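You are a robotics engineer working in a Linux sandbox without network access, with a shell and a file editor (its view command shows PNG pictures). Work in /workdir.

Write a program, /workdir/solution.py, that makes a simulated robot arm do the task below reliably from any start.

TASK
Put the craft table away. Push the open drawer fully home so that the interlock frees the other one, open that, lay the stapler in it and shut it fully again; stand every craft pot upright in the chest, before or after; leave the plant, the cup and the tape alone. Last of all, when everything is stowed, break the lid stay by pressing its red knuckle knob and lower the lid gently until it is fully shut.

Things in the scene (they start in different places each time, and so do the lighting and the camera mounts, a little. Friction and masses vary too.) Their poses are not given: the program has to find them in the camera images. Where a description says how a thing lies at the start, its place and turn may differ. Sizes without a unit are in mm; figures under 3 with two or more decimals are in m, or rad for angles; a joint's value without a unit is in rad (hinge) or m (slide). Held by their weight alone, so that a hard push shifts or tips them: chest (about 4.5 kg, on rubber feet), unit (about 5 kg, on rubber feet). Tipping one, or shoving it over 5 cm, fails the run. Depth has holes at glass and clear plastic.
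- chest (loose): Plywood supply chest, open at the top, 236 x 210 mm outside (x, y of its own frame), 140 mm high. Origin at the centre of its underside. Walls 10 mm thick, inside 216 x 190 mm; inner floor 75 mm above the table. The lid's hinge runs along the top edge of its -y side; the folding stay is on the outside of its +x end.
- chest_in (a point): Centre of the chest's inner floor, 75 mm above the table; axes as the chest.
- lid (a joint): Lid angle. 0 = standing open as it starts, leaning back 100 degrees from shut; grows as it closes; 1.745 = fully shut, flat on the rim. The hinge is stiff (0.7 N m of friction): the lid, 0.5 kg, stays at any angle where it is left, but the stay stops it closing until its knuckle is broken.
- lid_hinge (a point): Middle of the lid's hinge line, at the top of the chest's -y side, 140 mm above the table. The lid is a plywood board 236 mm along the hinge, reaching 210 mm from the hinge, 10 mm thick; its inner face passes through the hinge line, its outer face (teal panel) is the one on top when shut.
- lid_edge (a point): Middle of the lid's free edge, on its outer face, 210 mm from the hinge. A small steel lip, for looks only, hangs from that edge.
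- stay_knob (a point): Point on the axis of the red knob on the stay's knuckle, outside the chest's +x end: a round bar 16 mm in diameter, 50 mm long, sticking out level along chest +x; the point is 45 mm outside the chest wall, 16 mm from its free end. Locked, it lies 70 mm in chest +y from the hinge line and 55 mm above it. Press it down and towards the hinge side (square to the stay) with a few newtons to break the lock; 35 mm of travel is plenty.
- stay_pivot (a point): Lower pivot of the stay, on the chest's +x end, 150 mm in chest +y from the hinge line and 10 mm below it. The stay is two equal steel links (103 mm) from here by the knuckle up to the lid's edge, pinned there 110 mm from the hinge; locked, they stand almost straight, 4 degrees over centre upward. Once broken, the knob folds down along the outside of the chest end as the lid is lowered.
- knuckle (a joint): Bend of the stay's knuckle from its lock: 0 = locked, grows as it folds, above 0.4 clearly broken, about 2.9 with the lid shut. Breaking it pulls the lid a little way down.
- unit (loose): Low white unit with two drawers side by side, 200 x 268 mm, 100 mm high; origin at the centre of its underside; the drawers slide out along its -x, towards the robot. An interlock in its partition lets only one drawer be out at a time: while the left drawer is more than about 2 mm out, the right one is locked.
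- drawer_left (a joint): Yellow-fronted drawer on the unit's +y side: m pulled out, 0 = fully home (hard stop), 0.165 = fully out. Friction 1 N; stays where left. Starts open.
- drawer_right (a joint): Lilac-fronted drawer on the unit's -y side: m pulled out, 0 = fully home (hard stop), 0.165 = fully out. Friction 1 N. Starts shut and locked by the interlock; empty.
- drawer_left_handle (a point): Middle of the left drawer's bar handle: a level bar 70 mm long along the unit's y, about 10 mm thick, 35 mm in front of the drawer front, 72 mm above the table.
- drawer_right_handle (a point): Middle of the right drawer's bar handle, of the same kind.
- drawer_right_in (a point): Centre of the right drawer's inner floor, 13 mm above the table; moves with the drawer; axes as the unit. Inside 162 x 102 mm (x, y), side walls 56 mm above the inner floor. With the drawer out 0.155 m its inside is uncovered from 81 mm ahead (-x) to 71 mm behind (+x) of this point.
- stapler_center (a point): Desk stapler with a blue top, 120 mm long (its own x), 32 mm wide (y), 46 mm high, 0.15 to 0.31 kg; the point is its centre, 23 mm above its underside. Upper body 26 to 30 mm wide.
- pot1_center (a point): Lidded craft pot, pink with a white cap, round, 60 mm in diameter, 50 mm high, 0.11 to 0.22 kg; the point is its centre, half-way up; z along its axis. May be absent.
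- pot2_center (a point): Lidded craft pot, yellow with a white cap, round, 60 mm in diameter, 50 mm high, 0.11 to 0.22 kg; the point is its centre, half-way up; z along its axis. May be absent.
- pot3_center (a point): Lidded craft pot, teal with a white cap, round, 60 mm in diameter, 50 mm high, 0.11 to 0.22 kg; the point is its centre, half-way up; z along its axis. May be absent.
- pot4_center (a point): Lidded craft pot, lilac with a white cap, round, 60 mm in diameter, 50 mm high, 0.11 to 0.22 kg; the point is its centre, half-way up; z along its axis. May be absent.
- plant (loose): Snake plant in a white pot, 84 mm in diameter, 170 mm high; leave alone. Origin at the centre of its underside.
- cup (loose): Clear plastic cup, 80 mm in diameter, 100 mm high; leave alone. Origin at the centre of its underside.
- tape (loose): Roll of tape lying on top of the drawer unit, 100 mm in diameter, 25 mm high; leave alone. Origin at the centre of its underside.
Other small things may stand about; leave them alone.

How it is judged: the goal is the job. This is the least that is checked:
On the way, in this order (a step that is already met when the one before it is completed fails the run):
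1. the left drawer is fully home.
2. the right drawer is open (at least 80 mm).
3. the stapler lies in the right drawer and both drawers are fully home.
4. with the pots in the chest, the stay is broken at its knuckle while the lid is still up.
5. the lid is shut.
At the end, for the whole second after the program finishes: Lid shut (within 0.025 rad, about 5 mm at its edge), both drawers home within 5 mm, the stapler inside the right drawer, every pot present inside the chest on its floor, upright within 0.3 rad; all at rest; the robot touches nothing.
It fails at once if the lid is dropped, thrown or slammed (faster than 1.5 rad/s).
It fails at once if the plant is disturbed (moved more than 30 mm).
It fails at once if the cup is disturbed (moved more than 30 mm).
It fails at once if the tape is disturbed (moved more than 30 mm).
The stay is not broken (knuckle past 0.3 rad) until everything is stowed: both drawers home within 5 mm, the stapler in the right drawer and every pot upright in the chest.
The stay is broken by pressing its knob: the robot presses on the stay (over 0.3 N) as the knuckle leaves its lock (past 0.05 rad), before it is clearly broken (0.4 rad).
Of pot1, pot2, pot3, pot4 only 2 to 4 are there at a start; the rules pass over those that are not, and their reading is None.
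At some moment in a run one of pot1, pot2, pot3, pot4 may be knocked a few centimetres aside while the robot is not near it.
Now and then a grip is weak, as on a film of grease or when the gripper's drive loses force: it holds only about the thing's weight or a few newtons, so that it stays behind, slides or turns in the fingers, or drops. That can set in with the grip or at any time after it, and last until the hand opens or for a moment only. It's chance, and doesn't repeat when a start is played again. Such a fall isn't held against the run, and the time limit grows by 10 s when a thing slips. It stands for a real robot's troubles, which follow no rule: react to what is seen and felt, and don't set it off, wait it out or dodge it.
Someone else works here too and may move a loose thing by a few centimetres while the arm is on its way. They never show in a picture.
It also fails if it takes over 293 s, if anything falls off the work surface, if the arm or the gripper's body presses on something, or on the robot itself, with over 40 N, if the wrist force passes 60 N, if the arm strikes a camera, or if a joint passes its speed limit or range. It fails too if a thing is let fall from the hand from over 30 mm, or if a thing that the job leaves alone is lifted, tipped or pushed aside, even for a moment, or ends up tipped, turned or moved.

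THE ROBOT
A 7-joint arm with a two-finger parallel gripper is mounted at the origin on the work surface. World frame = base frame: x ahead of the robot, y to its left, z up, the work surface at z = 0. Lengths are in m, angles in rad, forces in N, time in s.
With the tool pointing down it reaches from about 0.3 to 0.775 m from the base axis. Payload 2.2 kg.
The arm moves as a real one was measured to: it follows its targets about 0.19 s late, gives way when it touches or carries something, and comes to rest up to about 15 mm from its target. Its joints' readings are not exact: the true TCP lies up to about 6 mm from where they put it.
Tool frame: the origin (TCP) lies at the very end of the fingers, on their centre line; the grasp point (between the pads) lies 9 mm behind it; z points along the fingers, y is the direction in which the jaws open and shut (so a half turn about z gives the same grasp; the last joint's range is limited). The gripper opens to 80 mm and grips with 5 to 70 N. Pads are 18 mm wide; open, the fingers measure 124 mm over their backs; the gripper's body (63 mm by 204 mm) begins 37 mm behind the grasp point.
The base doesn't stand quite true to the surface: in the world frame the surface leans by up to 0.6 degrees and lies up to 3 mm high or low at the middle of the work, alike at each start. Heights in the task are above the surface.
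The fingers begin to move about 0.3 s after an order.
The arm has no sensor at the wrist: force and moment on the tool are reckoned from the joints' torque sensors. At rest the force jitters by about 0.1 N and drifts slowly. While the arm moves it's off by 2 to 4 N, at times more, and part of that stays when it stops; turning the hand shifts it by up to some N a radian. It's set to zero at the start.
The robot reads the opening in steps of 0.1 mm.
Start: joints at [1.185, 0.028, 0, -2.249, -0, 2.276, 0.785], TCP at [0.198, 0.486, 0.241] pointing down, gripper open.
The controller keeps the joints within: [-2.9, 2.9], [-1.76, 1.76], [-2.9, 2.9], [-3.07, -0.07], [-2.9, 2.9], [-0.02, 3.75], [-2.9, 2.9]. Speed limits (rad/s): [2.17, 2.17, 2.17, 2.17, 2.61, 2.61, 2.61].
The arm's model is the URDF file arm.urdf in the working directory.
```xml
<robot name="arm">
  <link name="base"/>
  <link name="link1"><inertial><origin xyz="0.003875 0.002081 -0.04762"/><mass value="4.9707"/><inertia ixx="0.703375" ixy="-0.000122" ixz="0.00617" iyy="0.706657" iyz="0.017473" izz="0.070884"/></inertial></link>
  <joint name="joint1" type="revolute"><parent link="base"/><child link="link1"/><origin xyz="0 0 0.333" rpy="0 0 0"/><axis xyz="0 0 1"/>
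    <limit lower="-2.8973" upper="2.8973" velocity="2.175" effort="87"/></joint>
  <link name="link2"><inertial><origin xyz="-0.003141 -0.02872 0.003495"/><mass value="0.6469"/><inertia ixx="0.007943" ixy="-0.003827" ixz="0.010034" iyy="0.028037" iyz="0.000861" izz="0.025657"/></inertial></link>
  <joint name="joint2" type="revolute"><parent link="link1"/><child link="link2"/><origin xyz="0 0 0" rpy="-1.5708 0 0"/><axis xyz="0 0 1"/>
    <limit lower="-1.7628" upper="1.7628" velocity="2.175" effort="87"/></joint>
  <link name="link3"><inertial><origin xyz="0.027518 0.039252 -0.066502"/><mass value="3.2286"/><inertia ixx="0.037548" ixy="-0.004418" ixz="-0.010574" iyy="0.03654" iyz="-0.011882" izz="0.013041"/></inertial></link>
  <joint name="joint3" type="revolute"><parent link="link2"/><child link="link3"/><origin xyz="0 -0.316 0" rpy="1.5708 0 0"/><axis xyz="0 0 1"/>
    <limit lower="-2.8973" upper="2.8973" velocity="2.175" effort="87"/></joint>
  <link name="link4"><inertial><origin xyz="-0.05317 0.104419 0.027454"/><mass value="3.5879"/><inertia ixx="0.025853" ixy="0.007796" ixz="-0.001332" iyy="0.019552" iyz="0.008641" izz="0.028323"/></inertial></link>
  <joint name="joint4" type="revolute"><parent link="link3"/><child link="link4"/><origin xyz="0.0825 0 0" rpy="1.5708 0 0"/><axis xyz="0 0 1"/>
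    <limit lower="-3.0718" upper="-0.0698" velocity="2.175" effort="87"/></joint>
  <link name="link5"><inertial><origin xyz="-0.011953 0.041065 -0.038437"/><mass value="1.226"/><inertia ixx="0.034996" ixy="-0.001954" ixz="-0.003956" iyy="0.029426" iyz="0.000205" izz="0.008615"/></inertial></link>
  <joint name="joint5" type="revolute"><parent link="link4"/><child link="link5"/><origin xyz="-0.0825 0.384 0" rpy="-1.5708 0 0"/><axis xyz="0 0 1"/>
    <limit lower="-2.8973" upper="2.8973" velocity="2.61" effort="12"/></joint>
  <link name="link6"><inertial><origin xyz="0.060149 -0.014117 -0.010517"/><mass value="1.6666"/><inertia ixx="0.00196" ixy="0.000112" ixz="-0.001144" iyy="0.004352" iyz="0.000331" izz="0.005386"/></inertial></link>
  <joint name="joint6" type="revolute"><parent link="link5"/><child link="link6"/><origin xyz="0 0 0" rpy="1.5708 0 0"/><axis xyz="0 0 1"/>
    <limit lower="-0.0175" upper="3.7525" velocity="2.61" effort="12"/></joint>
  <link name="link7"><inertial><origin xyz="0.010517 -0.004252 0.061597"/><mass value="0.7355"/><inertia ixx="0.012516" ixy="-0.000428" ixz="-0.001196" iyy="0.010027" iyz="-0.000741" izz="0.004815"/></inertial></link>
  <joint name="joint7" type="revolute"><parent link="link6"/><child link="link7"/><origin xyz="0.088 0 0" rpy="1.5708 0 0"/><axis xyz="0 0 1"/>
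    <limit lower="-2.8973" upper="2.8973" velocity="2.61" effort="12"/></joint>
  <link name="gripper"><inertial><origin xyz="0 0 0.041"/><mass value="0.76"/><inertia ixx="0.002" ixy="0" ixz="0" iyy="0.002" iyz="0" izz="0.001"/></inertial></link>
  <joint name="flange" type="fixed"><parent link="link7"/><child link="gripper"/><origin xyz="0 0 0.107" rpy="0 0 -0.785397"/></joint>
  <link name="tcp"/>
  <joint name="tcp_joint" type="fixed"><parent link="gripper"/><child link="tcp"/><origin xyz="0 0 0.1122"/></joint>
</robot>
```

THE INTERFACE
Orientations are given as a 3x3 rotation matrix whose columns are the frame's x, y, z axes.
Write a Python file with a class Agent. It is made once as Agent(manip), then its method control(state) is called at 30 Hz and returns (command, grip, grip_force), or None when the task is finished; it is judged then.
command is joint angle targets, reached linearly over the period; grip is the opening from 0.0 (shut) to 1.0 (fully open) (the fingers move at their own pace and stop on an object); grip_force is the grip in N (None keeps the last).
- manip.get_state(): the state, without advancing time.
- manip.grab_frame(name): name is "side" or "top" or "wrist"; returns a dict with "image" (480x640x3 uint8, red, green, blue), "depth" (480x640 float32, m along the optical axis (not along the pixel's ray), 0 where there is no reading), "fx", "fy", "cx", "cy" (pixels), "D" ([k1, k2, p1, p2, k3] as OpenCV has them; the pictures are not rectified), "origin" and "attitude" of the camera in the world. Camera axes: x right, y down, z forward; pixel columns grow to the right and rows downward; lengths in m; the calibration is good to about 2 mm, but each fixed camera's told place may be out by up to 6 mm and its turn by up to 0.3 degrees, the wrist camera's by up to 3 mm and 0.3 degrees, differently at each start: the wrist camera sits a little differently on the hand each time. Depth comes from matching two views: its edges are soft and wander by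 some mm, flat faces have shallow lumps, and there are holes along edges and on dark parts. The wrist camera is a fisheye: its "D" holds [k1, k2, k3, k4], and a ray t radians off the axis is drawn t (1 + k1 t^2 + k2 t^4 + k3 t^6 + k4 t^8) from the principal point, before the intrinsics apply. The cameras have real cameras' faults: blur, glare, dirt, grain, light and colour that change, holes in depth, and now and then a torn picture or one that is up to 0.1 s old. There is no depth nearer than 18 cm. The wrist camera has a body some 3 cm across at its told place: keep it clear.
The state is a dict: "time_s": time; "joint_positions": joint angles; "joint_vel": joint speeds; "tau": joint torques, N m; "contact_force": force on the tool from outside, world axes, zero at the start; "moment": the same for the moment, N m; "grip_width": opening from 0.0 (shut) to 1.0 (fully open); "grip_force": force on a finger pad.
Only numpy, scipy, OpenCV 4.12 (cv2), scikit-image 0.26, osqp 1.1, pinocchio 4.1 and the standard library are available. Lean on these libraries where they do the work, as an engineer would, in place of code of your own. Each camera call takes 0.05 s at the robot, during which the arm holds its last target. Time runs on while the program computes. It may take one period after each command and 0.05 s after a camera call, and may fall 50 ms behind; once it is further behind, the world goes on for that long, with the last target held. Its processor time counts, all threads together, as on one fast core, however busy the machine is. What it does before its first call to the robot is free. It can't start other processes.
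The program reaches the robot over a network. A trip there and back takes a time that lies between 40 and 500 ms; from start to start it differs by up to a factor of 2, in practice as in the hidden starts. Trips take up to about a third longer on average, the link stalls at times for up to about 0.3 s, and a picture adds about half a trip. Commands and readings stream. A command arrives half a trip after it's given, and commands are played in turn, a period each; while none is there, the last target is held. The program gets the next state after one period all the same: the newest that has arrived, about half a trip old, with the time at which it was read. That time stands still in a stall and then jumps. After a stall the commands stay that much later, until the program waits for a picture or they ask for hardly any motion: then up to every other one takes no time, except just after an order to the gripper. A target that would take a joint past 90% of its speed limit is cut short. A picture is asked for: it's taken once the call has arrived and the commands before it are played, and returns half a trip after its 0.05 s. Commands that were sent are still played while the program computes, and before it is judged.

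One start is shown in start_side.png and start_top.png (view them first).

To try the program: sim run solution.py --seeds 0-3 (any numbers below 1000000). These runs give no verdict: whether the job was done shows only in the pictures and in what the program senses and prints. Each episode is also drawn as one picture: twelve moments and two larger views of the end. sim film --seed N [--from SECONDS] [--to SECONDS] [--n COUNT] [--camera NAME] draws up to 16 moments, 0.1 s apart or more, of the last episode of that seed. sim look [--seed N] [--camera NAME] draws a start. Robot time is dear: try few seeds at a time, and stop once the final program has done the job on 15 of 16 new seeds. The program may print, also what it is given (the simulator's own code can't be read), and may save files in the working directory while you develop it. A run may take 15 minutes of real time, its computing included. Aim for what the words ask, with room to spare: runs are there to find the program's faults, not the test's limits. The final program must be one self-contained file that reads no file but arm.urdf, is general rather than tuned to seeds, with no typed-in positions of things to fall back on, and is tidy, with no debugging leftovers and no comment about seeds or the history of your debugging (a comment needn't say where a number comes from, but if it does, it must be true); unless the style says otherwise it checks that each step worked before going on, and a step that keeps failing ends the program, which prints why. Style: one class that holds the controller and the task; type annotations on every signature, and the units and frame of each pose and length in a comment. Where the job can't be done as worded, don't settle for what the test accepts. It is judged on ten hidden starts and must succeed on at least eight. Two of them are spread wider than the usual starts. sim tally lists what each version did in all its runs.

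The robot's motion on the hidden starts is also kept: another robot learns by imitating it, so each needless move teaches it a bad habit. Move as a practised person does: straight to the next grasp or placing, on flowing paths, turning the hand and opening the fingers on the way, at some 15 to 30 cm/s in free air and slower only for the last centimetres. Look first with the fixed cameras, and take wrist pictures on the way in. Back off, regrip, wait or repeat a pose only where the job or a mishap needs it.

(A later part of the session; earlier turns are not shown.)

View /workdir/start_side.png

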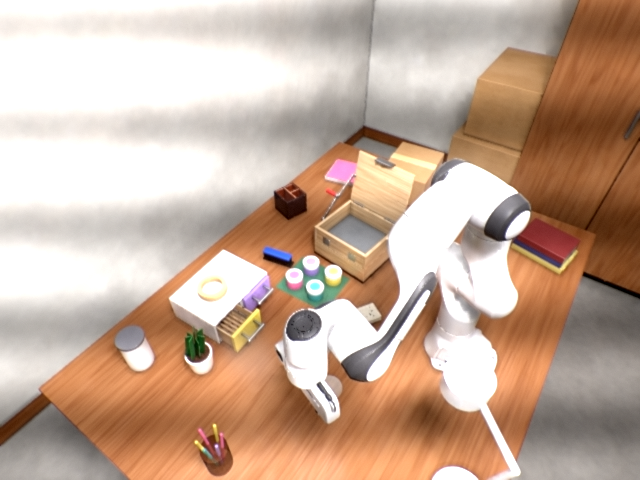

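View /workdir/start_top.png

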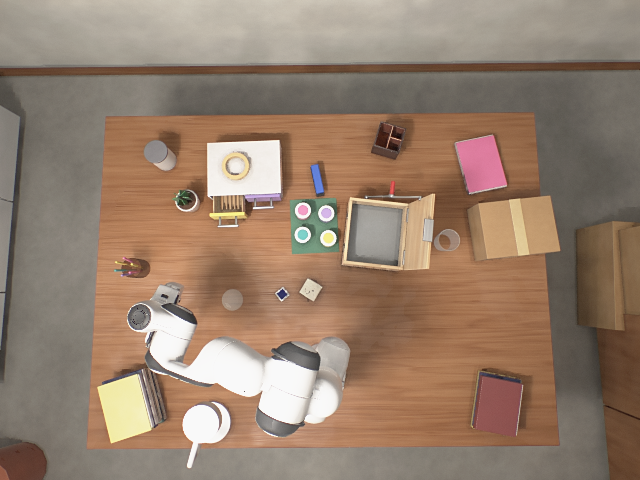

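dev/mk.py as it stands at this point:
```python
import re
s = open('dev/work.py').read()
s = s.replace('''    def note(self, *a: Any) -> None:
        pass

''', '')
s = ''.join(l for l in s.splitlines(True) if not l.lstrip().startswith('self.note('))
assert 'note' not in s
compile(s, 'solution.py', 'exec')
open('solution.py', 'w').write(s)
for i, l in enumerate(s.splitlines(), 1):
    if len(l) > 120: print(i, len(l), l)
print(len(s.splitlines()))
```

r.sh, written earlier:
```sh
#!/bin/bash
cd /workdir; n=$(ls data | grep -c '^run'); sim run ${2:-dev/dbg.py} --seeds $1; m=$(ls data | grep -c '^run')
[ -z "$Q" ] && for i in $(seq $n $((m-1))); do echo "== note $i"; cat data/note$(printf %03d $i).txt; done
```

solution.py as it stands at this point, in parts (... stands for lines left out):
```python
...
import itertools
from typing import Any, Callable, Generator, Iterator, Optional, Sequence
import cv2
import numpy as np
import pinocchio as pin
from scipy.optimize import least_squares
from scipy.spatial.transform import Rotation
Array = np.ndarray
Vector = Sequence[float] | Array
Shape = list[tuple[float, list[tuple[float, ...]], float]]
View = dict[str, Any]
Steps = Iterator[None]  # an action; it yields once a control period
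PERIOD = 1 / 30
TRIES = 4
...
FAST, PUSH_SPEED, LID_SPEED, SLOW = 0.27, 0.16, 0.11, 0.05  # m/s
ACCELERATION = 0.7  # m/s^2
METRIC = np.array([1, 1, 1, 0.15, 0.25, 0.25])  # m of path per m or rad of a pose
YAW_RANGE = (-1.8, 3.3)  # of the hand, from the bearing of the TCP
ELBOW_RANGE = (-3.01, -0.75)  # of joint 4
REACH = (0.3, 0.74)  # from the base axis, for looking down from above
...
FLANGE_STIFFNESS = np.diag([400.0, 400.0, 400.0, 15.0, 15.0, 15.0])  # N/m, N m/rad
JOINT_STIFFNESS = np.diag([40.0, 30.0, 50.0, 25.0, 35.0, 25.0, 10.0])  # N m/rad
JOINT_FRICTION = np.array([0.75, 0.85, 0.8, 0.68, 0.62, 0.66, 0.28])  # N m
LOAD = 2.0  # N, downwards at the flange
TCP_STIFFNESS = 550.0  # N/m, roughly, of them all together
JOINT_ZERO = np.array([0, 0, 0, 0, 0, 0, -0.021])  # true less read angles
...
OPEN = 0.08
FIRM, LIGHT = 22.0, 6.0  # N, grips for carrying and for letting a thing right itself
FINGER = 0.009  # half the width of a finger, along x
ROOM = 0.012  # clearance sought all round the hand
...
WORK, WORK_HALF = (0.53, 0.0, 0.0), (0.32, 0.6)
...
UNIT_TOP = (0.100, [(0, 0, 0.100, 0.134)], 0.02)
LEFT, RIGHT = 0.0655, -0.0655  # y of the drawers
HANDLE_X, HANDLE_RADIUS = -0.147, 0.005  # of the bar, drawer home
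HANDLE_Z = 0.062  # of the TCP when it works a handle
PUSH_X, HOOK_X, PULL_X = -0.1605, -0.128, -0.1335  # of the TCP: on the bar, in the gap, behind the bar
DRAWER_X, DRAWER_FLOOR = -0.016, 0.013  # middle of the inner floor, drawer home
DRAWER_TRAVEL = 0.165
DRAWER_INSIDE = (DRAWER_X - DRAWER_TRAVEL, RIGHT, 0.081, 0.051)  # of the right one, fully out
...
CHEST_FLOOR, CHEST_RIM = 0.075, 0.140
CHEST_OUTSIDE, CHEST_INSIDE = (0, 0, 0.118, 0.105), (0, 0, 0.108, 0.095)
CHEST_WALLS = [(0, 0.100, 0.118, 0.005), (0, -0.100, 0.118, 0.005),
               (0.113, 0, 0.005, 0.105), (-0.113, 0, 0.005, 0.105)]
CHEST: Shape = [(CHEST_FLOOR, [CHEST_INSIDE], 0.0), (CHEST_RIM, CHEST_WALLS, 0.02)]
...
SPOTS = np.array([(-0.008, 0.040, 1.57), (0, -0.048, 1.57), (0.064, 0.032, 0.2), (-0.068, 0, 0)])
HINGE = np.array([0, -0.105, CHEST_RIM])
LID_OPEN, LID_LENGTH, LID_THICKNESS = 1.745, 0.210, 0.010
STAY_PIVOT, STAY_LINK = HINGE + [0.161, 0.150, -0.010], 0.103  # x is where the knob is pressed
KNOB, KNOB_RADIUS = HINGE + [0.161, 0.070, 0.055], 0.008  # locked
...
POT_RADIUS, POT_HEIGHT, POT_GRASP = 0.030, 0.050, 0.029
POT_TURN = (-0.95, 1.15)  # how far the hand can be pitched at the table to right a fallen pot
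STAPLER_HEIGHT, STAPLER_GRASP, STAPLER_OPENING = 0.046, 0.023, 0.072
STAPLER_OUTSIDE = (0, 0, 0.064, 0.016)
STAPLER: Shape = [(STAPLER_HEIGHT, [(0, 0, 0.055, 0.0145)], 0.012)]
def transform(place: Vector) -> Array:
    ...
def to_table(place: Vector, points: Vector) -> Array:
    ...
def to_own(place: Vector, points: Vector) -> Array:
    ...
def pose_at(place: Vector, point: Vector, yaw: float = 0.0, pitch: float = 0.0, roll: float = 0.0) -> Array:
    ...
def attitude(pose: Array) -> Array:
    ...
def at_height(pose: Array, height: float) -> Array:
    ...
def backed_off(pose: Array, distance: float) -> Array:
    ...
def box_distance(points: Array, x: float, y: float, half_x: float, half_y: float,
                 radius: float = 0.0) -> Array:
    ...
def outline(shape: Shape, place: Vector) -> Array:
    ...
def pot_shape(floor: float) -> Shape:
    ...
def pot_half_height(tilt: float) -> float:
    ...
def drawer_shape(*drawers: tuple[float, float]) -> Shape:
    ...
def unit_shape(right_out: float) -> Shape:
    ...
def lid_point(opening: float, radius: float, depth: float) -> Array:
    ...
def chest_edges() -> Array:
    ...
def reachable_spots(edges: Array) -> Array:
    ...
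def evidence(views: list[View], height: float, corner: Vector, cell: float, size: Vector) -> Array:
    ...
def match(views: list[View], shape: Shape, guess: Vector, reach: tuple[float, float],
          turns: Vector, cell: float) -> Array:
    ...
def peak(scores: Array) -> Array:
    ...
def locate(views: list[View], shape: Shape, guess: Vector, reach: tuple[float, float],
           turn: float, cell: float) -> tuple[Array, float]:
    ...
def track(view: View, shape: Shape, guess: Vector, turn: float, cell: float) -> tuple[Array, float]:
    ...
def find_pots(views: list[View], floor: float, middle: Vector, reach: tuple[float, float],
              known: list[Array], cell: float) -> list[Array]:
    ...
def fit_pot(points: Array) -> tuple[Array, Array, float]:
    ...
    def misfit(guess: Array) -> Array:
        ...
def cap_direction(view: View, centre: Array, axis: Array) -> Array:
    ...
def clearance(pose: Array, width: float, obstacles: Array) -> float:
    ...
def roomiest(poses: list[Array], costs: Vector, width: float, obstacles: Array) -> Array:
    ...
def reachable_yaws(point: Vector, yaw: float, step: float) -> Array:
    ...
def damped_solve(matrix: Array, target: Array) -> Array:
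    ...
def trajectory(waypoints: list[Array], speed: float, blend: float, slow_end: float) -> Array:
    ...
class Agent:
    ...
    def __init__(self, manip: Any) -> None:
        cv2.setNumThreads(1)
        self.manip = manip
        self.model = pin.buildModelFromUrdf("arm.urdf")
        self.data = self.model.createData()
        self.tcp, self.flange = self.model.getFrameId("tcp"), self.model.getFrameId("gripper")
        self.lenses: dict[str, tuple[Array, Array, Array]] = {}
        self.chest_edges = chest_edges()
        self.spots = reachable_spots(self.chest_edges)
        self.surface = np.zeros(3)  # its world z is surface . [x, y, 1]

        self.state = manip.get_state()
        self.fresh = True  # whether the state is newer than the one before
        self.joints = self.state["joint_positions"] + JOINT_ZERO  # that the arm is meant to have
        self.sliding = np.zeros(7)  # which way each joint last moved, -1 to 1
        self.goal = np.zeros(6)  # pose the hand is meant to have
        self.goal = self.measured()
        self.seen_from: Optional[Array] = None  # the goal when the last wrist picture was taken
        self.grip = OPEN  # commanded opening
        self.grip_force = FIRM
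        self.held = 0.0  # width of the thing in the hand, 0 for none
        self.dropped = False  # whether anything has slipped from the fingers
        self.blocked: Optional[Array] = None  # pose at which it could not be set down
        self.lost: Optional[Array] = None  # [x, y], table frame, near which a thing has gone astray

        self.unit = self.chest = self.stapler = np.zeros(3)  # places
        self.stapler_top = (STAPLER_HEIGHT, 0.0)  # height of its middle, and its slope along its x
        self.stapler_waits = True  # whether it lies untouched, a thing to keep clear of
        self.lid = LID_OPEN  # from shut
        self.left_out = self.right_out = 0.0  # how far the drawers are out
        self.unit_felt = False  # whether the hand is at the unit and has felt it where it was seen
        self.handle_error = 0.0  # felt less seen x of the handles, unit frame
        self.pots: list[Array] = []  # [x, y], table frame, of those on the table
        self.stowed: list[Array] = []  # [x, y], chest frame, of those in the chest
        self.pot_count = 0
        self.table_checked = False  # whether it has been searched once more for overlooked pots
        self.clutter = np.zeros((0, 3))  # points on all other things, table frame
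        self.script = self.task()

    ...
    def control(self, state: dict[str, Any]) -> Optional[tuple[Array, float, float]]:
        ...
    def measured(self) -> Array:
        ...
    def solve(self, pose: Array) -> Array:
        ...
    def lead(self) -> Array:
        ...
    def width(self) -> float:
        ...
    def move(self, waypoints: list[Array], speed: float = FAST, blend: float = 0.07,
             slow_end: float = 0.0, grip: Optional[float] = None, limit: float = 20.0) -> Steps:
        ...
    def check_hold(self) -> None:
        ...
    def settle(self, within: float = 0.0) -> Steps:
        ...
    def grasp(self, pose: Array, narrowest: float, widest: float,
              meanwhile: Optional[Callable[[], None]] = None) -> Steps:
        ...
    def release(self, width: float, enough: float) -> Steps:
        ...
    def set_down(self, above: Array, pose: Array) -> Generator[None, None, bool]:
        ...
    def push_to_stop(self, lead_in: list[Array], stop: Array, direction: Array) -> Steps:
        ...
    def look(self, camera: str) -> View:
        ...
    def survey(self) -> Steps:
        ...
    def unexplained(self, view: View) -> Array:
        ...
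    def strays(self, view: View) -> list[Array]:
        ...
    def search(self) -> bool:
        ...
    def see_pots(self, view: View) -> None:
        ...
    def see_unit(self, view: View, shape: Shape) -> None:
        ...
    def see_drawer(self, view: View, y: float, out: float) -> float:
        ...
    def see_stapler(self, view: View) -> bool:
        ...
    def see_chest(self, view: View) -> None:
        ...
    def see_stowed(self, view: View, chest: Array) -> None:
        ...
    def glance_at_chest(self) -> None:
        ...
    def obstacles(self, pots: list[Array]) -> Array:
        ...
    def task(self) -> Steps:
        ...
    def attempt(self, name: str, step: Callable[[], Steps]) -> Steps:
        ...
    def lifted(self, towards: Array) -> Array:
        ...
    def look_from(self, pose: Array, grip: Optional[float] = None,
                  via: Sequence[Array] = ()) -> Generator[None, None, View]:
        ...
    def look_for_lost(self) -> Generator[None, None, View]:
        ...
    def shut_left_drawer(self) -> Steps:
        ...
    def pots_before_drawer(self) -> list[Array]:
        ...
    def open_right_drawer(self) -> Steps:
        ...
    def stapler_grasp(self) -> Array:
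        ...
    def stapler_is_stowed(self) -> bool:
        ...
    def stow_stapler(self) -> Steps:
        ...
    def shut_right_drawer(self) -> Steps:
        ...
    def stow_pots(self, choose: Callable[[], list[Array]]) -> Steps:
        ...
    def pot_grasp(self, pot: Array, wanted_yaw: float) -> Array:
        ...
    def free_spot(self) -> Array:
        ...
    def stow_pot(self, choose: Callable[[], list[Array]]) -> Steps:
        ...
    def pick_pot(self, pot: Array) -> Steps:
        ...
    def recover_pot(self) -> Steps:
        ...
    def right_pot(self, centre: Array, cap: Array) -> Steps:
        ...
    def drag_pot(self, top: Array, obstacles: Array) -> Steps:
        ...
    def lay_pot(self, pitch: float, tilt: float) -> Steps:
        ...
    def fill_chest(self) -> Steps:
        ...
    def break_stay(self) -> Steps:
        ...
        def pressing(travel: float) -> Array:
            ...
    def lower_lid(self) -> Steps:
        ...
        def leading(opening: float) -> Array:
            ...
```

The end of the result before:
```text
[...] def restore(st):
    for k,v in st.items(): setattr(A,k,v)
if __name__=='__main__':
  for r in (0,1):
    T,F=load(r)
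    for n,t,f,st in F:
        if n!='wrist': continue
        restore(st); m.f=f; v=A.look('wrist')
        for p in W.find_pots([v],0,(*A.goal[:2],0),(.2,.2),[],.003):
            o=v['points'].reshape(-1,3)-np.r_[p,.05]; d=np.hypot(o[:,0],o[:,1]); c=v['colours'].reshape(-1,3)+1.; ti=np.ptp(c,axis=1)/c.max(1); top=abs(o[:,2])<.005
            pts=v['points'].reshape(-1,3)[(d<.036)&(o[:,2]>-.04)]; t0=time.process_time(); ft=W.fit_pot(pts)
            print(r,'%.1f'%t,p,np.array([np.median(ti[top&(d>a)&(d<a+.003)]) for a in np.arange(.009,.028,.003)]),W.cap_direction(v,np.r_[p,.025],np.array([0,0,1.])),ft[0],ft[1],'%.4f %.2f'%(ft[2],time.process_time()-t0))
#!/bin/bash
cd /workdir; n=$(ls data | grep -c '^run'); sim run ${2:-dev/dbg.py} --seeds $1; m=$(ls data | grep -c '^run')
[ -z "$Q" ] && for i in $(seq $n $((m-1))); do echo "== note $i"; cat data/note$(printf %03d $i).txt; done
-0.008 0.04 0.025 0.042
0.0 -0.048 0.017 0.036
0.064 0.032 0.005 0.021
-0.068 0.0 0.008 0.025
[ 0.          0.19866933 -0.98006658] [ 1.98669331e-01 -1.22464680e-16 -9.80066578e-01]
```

```bash
cd /workdir && time dev/r.sh 0-1
```

```text
seed 0: ran (70.56 s, 0.64 s of it while the program computed)
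  peaks (forces smoothed over 0.04 s; joint_speed as a share of its limit): {'wrist_N': 13.52, 'joint_speed': 0.63}; upsets: ['pot2 knocked at 47.8 s']
  printed:
    log 22
    The table is put away.
seed 1: ran (55.88 s, 0.5 s of it while the program computed)
  peaks (forces smoothed over 0.04 s; joint_speed as a share of its limit): {'wrist_N': 13.4, 'joint_speed': 0.62}; upsets: ['pot4 knocked at 42.9 s']
  printed:
    log 23
    The table is put away.
seed 0 drawn, picture: /workdir/pics/film_37_0.png
seed 1 drawn, picture: /workdir/pics/film_37_1.png
2 run
== note 22
0.0 STEP finding the things
0.0 unit [0.676  0.3188 0.0459] 0.7676
0.0 chest [ 0.4009 -0.1667 -0.1706] 0.4123
0.0 stapler [ 0.7052  0.0989 -0.3128] 0.8442
0.0 survey [0.675  0.3183 0.0611] [ 0.4024 -0.1645 -0.1488] [ 0.7074  0.0984 -0.3091] 0.0698 [0.5017 0.1598] [0.5783 0.0633] [0.5008 0.0622]
0.8 STEP shutting the left drawer
2.6 handle [0.4649 0.3636 0.071 ] 0.7659
2.6 unit [0.681  0.3152 0.0705] 0.5408
2.6 pots [0.5062 0.159 ] [0.5783 0.0633] [0.5008 0.0622]
5.5 push 0.0140 8.3797 [-0.0008 -0.0031  0.0006 -0.0025 -0.0232 -0.0087]
5.5 STEP stowing a pot
7.3 pots [0.5066 0.1559] [0.5863 0.0605] [0.5008 0.0622]
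7.3 grasp [0.5066 0.1559 0.029  1.2219 0.     0.    ]
9.9 held 0.0590 21.9994 [ 0.0009 -0.0011  0.0001 -0.0027  0.001  -0.0007]
12.3 chest [ 0.4053 -0.1744 -0.1781] 0.3550
12.3 stowed 
14.2 down [ 0.4045 -0.1337  0.104   1.3926  0.      0.    ] [-0.0017  0.0008  0.0079 -0.0013 -0.0003  0.0053]
14.7 STEP opening the right drawer
17.2 handle [0.5404 0.2367 0.074 ] 0.6465
17.2 unit [0.6823 0.3113 0.0758] 0.5073
19.4 hook [-0.0014 -0.0019  0.0058 -0.0017 -0.0016 -0.0033]
21.5 push 0.0129 9.2143 [-0.0001  0.0006 -0.0016 -0.0022  0.0103  0.0036]
21.5 STEP stowing the stapler
23.8 pots [0.5863 0.0605] [0.5008 0.0622]
23.8 stapler [ 0.7155  0.0839 -0.2756] 0.7857
23.8 grasp [ 0.7139  0.0782  0.023  -0.2756  0.      0.3   ]
27.2 held 0.0329 20.4207 [0.001  0.0027 0.0034 0.0009 0.0023 0.0028]
29.6 unit [0.6818 0.3133 0.0707] 0.2561
32.0 down [0.5018 0.2349 0.036  0.0707 0.     0.    ] [-0.0027 -0.0025  0.0079 -0.0015 -0.0076 -0.0024]
32.7 STEP shutting the right drawer
36.7 push 0.0127 7.2492 [ 0.0004 -0.0013  0.0012 -0.0001 -0.0131 -0.0065]
36.7 STEP filling the chest
36.7 STEP stowing a pot
38.3 pots [0.585  0.0576] [0.5061 0.0569]
38.3 grasp [0.5061 0.0569 0.029  0.7926 0.     0.    ]
40.5 glance [ 0.4051 -0.1672 -0.1758] 0.4358
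40.5 stowed [-0.01    0.0392]
41.3 held 0.0590 21.9988 [ 0.0006 -0.      0.0001 -0.0014  0.0002 -0.0011]
43.5 chest [ 0.4044 -0.1756 -0.1892] 0.3662
43.5 stowed [-0.009   0.0414]
45.6 down [ 0.3954 -0.2228  0.104   1.3815  0.      0.    ] [-0.0015  0.0013  0.0082 -0.0013  0.0007  0.0055]
46.2 STEP stowing a pot
48.4 pots [0.5862 0.0582]
48.4 grasp [0.5862 0.0582 0.029  0.009  0.     0.    ]
50.4 glance [ 0.4047 -0.1667 -0.181 ] 0.3991
50.4 stowed [-0.0066  0.0427] [-0.0662 -0.0499]
51.2 held 0.0592 21.9999 [ 0.     -0.001   0.0003  0.0026 -0.0005 -0.0019]
53.4 chest [ 0.4027 -0.1748 -0.1734] 0.2795
53.4 stowed [-0.0066  0.0427] [-0.0662 -0.0499]
55.3 down [ 0.4667 -0.1576  0.104   0.0248  0.      0.    ] [-0.0013  0.0005  0.0083 -0.0005 -0.0042 -0.0009]
57.5 chest [ 0.4051 -0.1752 -0.181 ] 0.4832
57.5 stowed [-0.0675 -0.0508] [0.0568 0.0256] [-0.009   0.0392]
57.5 STEP breaking the stay
60.7 pressed [-0.0002  0.0028  0.0131 -0.0073 -0.0007 -0.0076]
62.0 chest [ 0.4063 -0.1761 -0.1824] 0.4766
62.0 stowed [0.0571 0.0264] [-0.009   0.0395] [-0.0676 -0.0509]
62.0 knob 187 0.1759
62.0 STEP lowering the lid
67.6 shut [ 0.0013 -0.      0.0001 -0.0018  0.0027 -0.0052] [-5.9486  1.3453  8.0472]
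68.8 lid 3066 0.1505
== note 23
0.0 STEP finding the things
0.0 unit [ 0.6258  0.3758 -0.0139] 0.8473
0.0 chest [ 0.447  -0.1976  0.1441] 0.4529
0.0 stapler [0.6652 0.0452 0.6763] 0.8585
0.0 survey [ 0.6264  0.3766 -0.0238] [ 0.4462 -0.1941  0.1438] [0.6658 0.0458 0.6784] 0.0863 [0.426  0.0856] [0.4358 0.0007]
0.6 STEP shutting the left drawer
2.2 handle [ 0.407   0.4386 -0.0156] 0.7748
2.2 unit [0.637  0.3748 0.0027] 0.4899
2.2 pots [0.426  0.0856] [0.4358 0.0007]
5.2 push 0.0121 7.7261 [ 0.0009 -0.0046  0.0005 -0.0039 -0.0201 -0.0126]
5.2 STEP opening the right drawer
7.4 hook [-0.0013 -0.0018  0.0066 -0.0006 -0.0027 -0.0014]
9.6 push 0.0129 7.8700 [-0.0001  0.0025 -0.0017 -0.0069  0.0088  0.0097]
9.6 STEP stowing the stapler
12.0 pots [0.426  0.0856] [0.4358 0.0007]
12.0 stapler [0.6767 0.0321 0.6508] 0.8508
12.0 grasp [0.6767 0.0321 0.023  0.6508 0.     0.    ]
14.7 held 0.0296 21.9841 [ 0.     -0.0001  0.001  -0.001   0.0021  0.0004]
17.2 unit [0.6401 0.3721 0.0041] 0.2956
19.3 down [0.4553 0.3059 0.036  0.0041 0.     0.    ] [-0.0025 -0.0031  0.0063 -0.0035 -0.0075 -0.0052]
19.8 STEP shutting the right drawer
23.7 push 0.0164 8.0761 [-0.0034 -0.0041  0.0006 -0.0019 -0.0239 -0.0166]
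23.7 STEP filling the chest
23.7 STEP stowing a pot
25.9 pots [0.4338 0.0737] [0.4358 0.0007]
25.9 grasp [0.4338 0.0737 0.029  1.7145 0.     0.    ]
28.6 held 0.0588 21.9935 [ 0.0008  0.0001 -0.0003 -0.0021  0.0004 -0.0005]
30.7 chest [ 0.452  -0.2116  0.1542] 0.3592
30.7 stowed 
32.6 down [ 0.4379 -0.1733  0.104   1.7249  0.      0.    ] [-0.0013  0.0009  0.0074 -0.0014  0.0014  0.0039]
33.1 STEP stowing a pot
34.5 pots [ 0.4435 -0.0111]
34.5 grasp [ 0.4435 -0.0111  0.029   1.7249  0.      0.    ]
36.3 glance [ 0.447  -0.194   0.1592] 0.4629
36.3 stowed [-0.0104  0.0379]
37.0 held 0.0592 21.9925 [ 0.0007 -0.0002 -0.0003 -0.0036  0.0009 -0.0005]
38.9 chest [ 0.4516 -0.2114  0.1437] 0.3065
38.9 stowed [-0.0117  0.04  ]
41.1 down [ 0.4584 -0.2589  0.104   1.7144  0.      0.    ] [-0.0016  0.0016  0.0085 -0.0011  0.0043  0.0048]
43.0 chest [ 0.452  -0.2115  0.1516] 0.5059
43.0 stowed [-0.0038 -0.046 ] [-0.0251  0.0544]
43.0 STEP breaking the stay
46.1 pressed [-0.0018  0.003   0.0131 -0.0071 -0.0018 -0.0064]
47.4 chest [ 0.4532 -0.2121  0.1517] 0.5016
47.4 stowed [-0.0033 -0.0456] [-0.0249  0.0551]
47.4 knob 170 0.1752
47.4 STEP lowering the lid
53.1 shut [ 0.0014  0.0001  0.0019 -0.002   0.0014 -0.0052] [-2.519   3.701   9.5968]
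54.2 lid 3125 0.1507

real	2m31.665s
user	0m0.052s
sys	0m0.018s
```

View /workdir/pics/film_37_0.png

```bash
cd /workdir && sim film --seed 0 --from 25.5 --to 37 --n 16
```

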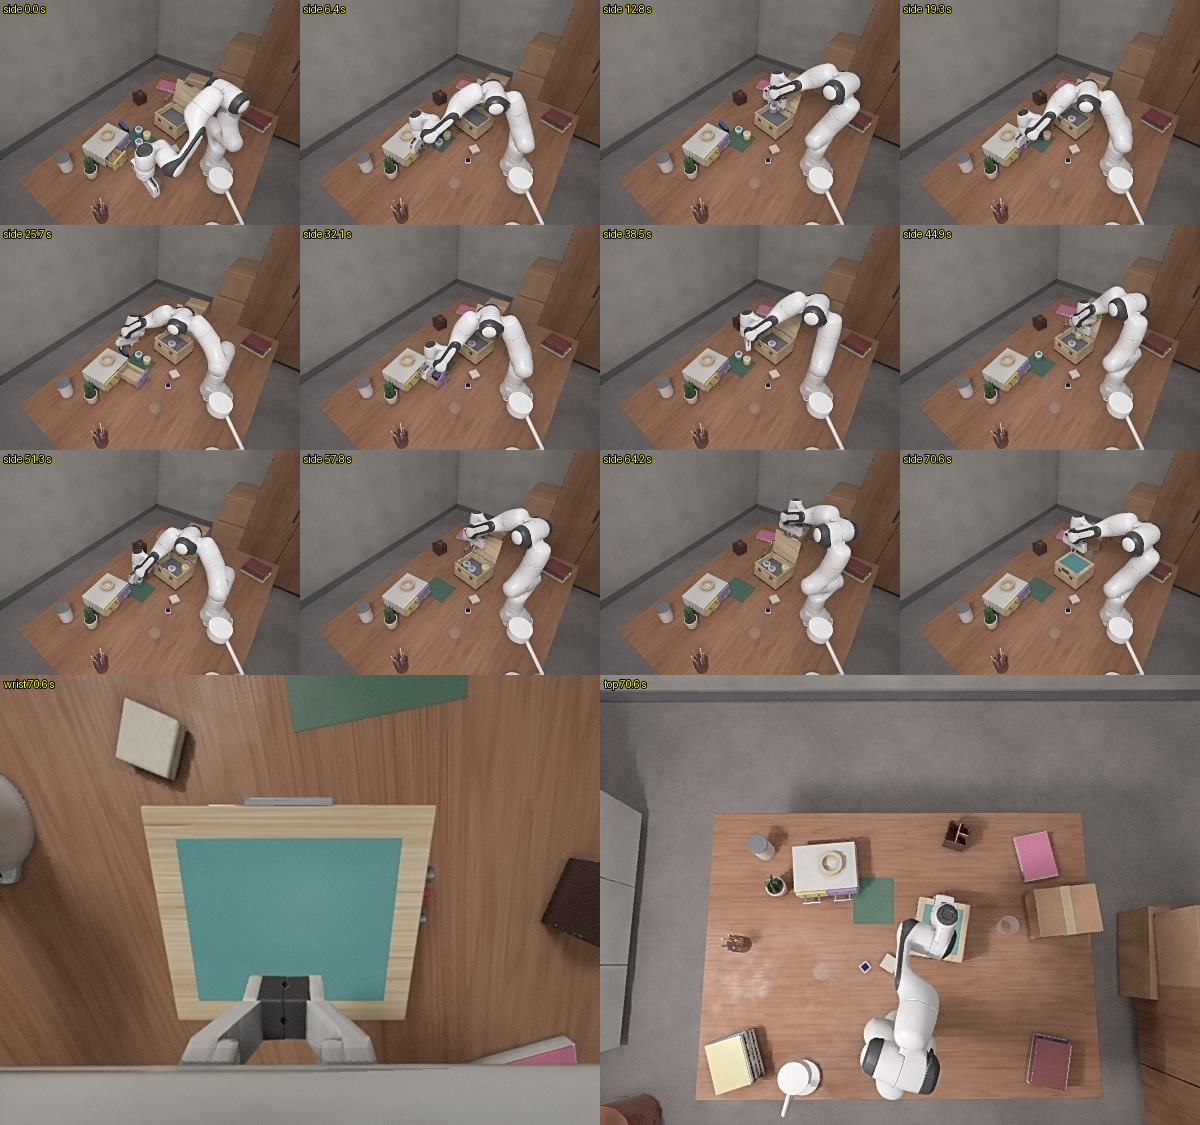

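```text
picture: /workdir/pics/part_4_0.png
```

```bash
cd /workdir && sim film --seed 0 --from 25.5 --to 33.5 --n 12 --camera wrist
```

```text
picture: /workdir/pics/part_5_0.png
```

View /workdir/pics/part_5_0.png

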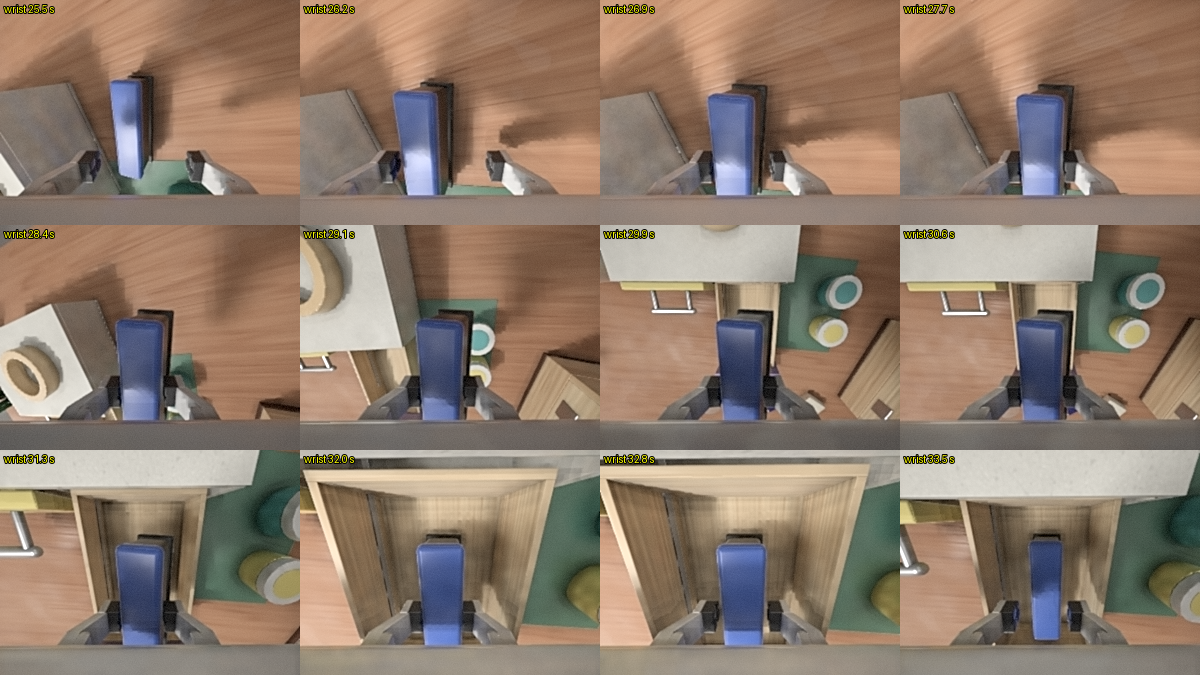

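```bash
cd /workdir && sed -i 's/# pose at which it could not be set down/# pose at which setting it down was last tried/' dev/work.py && python3 dev/mk.py && python3 - <<'EOF'
import ast,re
src=open('solution.py').read(); t=ast.parse(src)
for n in ast.walk(t):
    if isinstance(n,ast.FunctionDef):
        if n.returns is None or any(a.annotation is None and a.arg!='self' for a in n.args.args): print('unannotated',n.name)
        if not ast.get_docstring(n): print('nodoc',n.name)
        st={x.id for x in ast.walk(n) if isinstance(x,ast.Name) and isinstance(x.ctx,ast.Store)}
        ld={x.id for x in ast.walk(n) if isinstance(x,ast.Name) and isinstance(x.ctx,ast.Load)}
        if st-ld-{'_'}: print('unused',n.name,st-ld)
        if len(re.findall(r'\b'+n.name+r'\b',src))<2: print('uncalled',n.name)
for c in set(re.findall(r'\b[A-Z][A-Z_]{2,}\b',src)):
    if len(re.findall(r'\b'+c+r'\b',src))<2: print('once',c)
EOF
md5sum solution.py; sim run solution.py --seeds 100-103
```

```text
1220
nodoc __init__
uncalled __init__
once ZYX
once MORPH_OPEN
once INTER_LINEAR
once WARP_INVERSE_MAP
once TM_CCORR
f25f018188b7e86ab201d1f03d570bd0  solution.py
seed 100: ran (57.17 s, 0.64 s of it while the program computed)
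  peaks (forces smoothed over 0.04 s; joint_speed as a share of its limit): {'wrist_N': 11.37, 'joint_speed': 0.63}; upsets: ['pot4 knocked at 7.3 s']
  printed:
    The table is put away.
seed 101: ran (79.49 s, 0.82 s of it while the program computed)
  peaks (forces smoothed over 0.04 s; joint_speed as a share of its limit): {'wrist_N': 12.46, 'joint_speed': 0.64}; upsets: ['pot1 knocked at 30.5 s']
  printed:
    38.8 s, stowing a pot: it slipped from the fingers
    The table is put away.
seed 102: ran (79.17 s, 0.62 s of it while the program computed)
  peaks (forces smoothed over 0.04 s; joint_speed as a share of its limit): {'wrist_N': 15.54, 'joint_speed': 0.63}; upsets: ['pot3 knocked at 9.7 s', 'chest was moved 26 mm at 31.5 s']
  printed:
    The table is put away.
seed 103: ran (70.38 s, 0.68 s of it while the program computed)
  peaks (forces smoothed over 0.04 s; joint_speed as a share of its limit): {'wrist_N': 11.26, 'joint_speed': 0.66}; upsets: ['pot2 knocked at 21.1 s', 'chest was moved 18 mm at 32.6 s']
  printed:
    The table is put away.
seed 100 drawn, picture: /workdir/pics/film_41_100.png
seed 101 drawn, picture: /workdir/pics/film_41_101.png
seed 102 drawn, picture: /workdir/pics/film_41_102.png
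seed 103 drawn, picture: /workdir/pics/film_41_103.png
4 run
```

View /workdir/pics/film_41_100.png

View /workdir/pics/film_41_101.png

View /workdir/pics/film_41_102.png

View /workdir/pics/film_41_103.png

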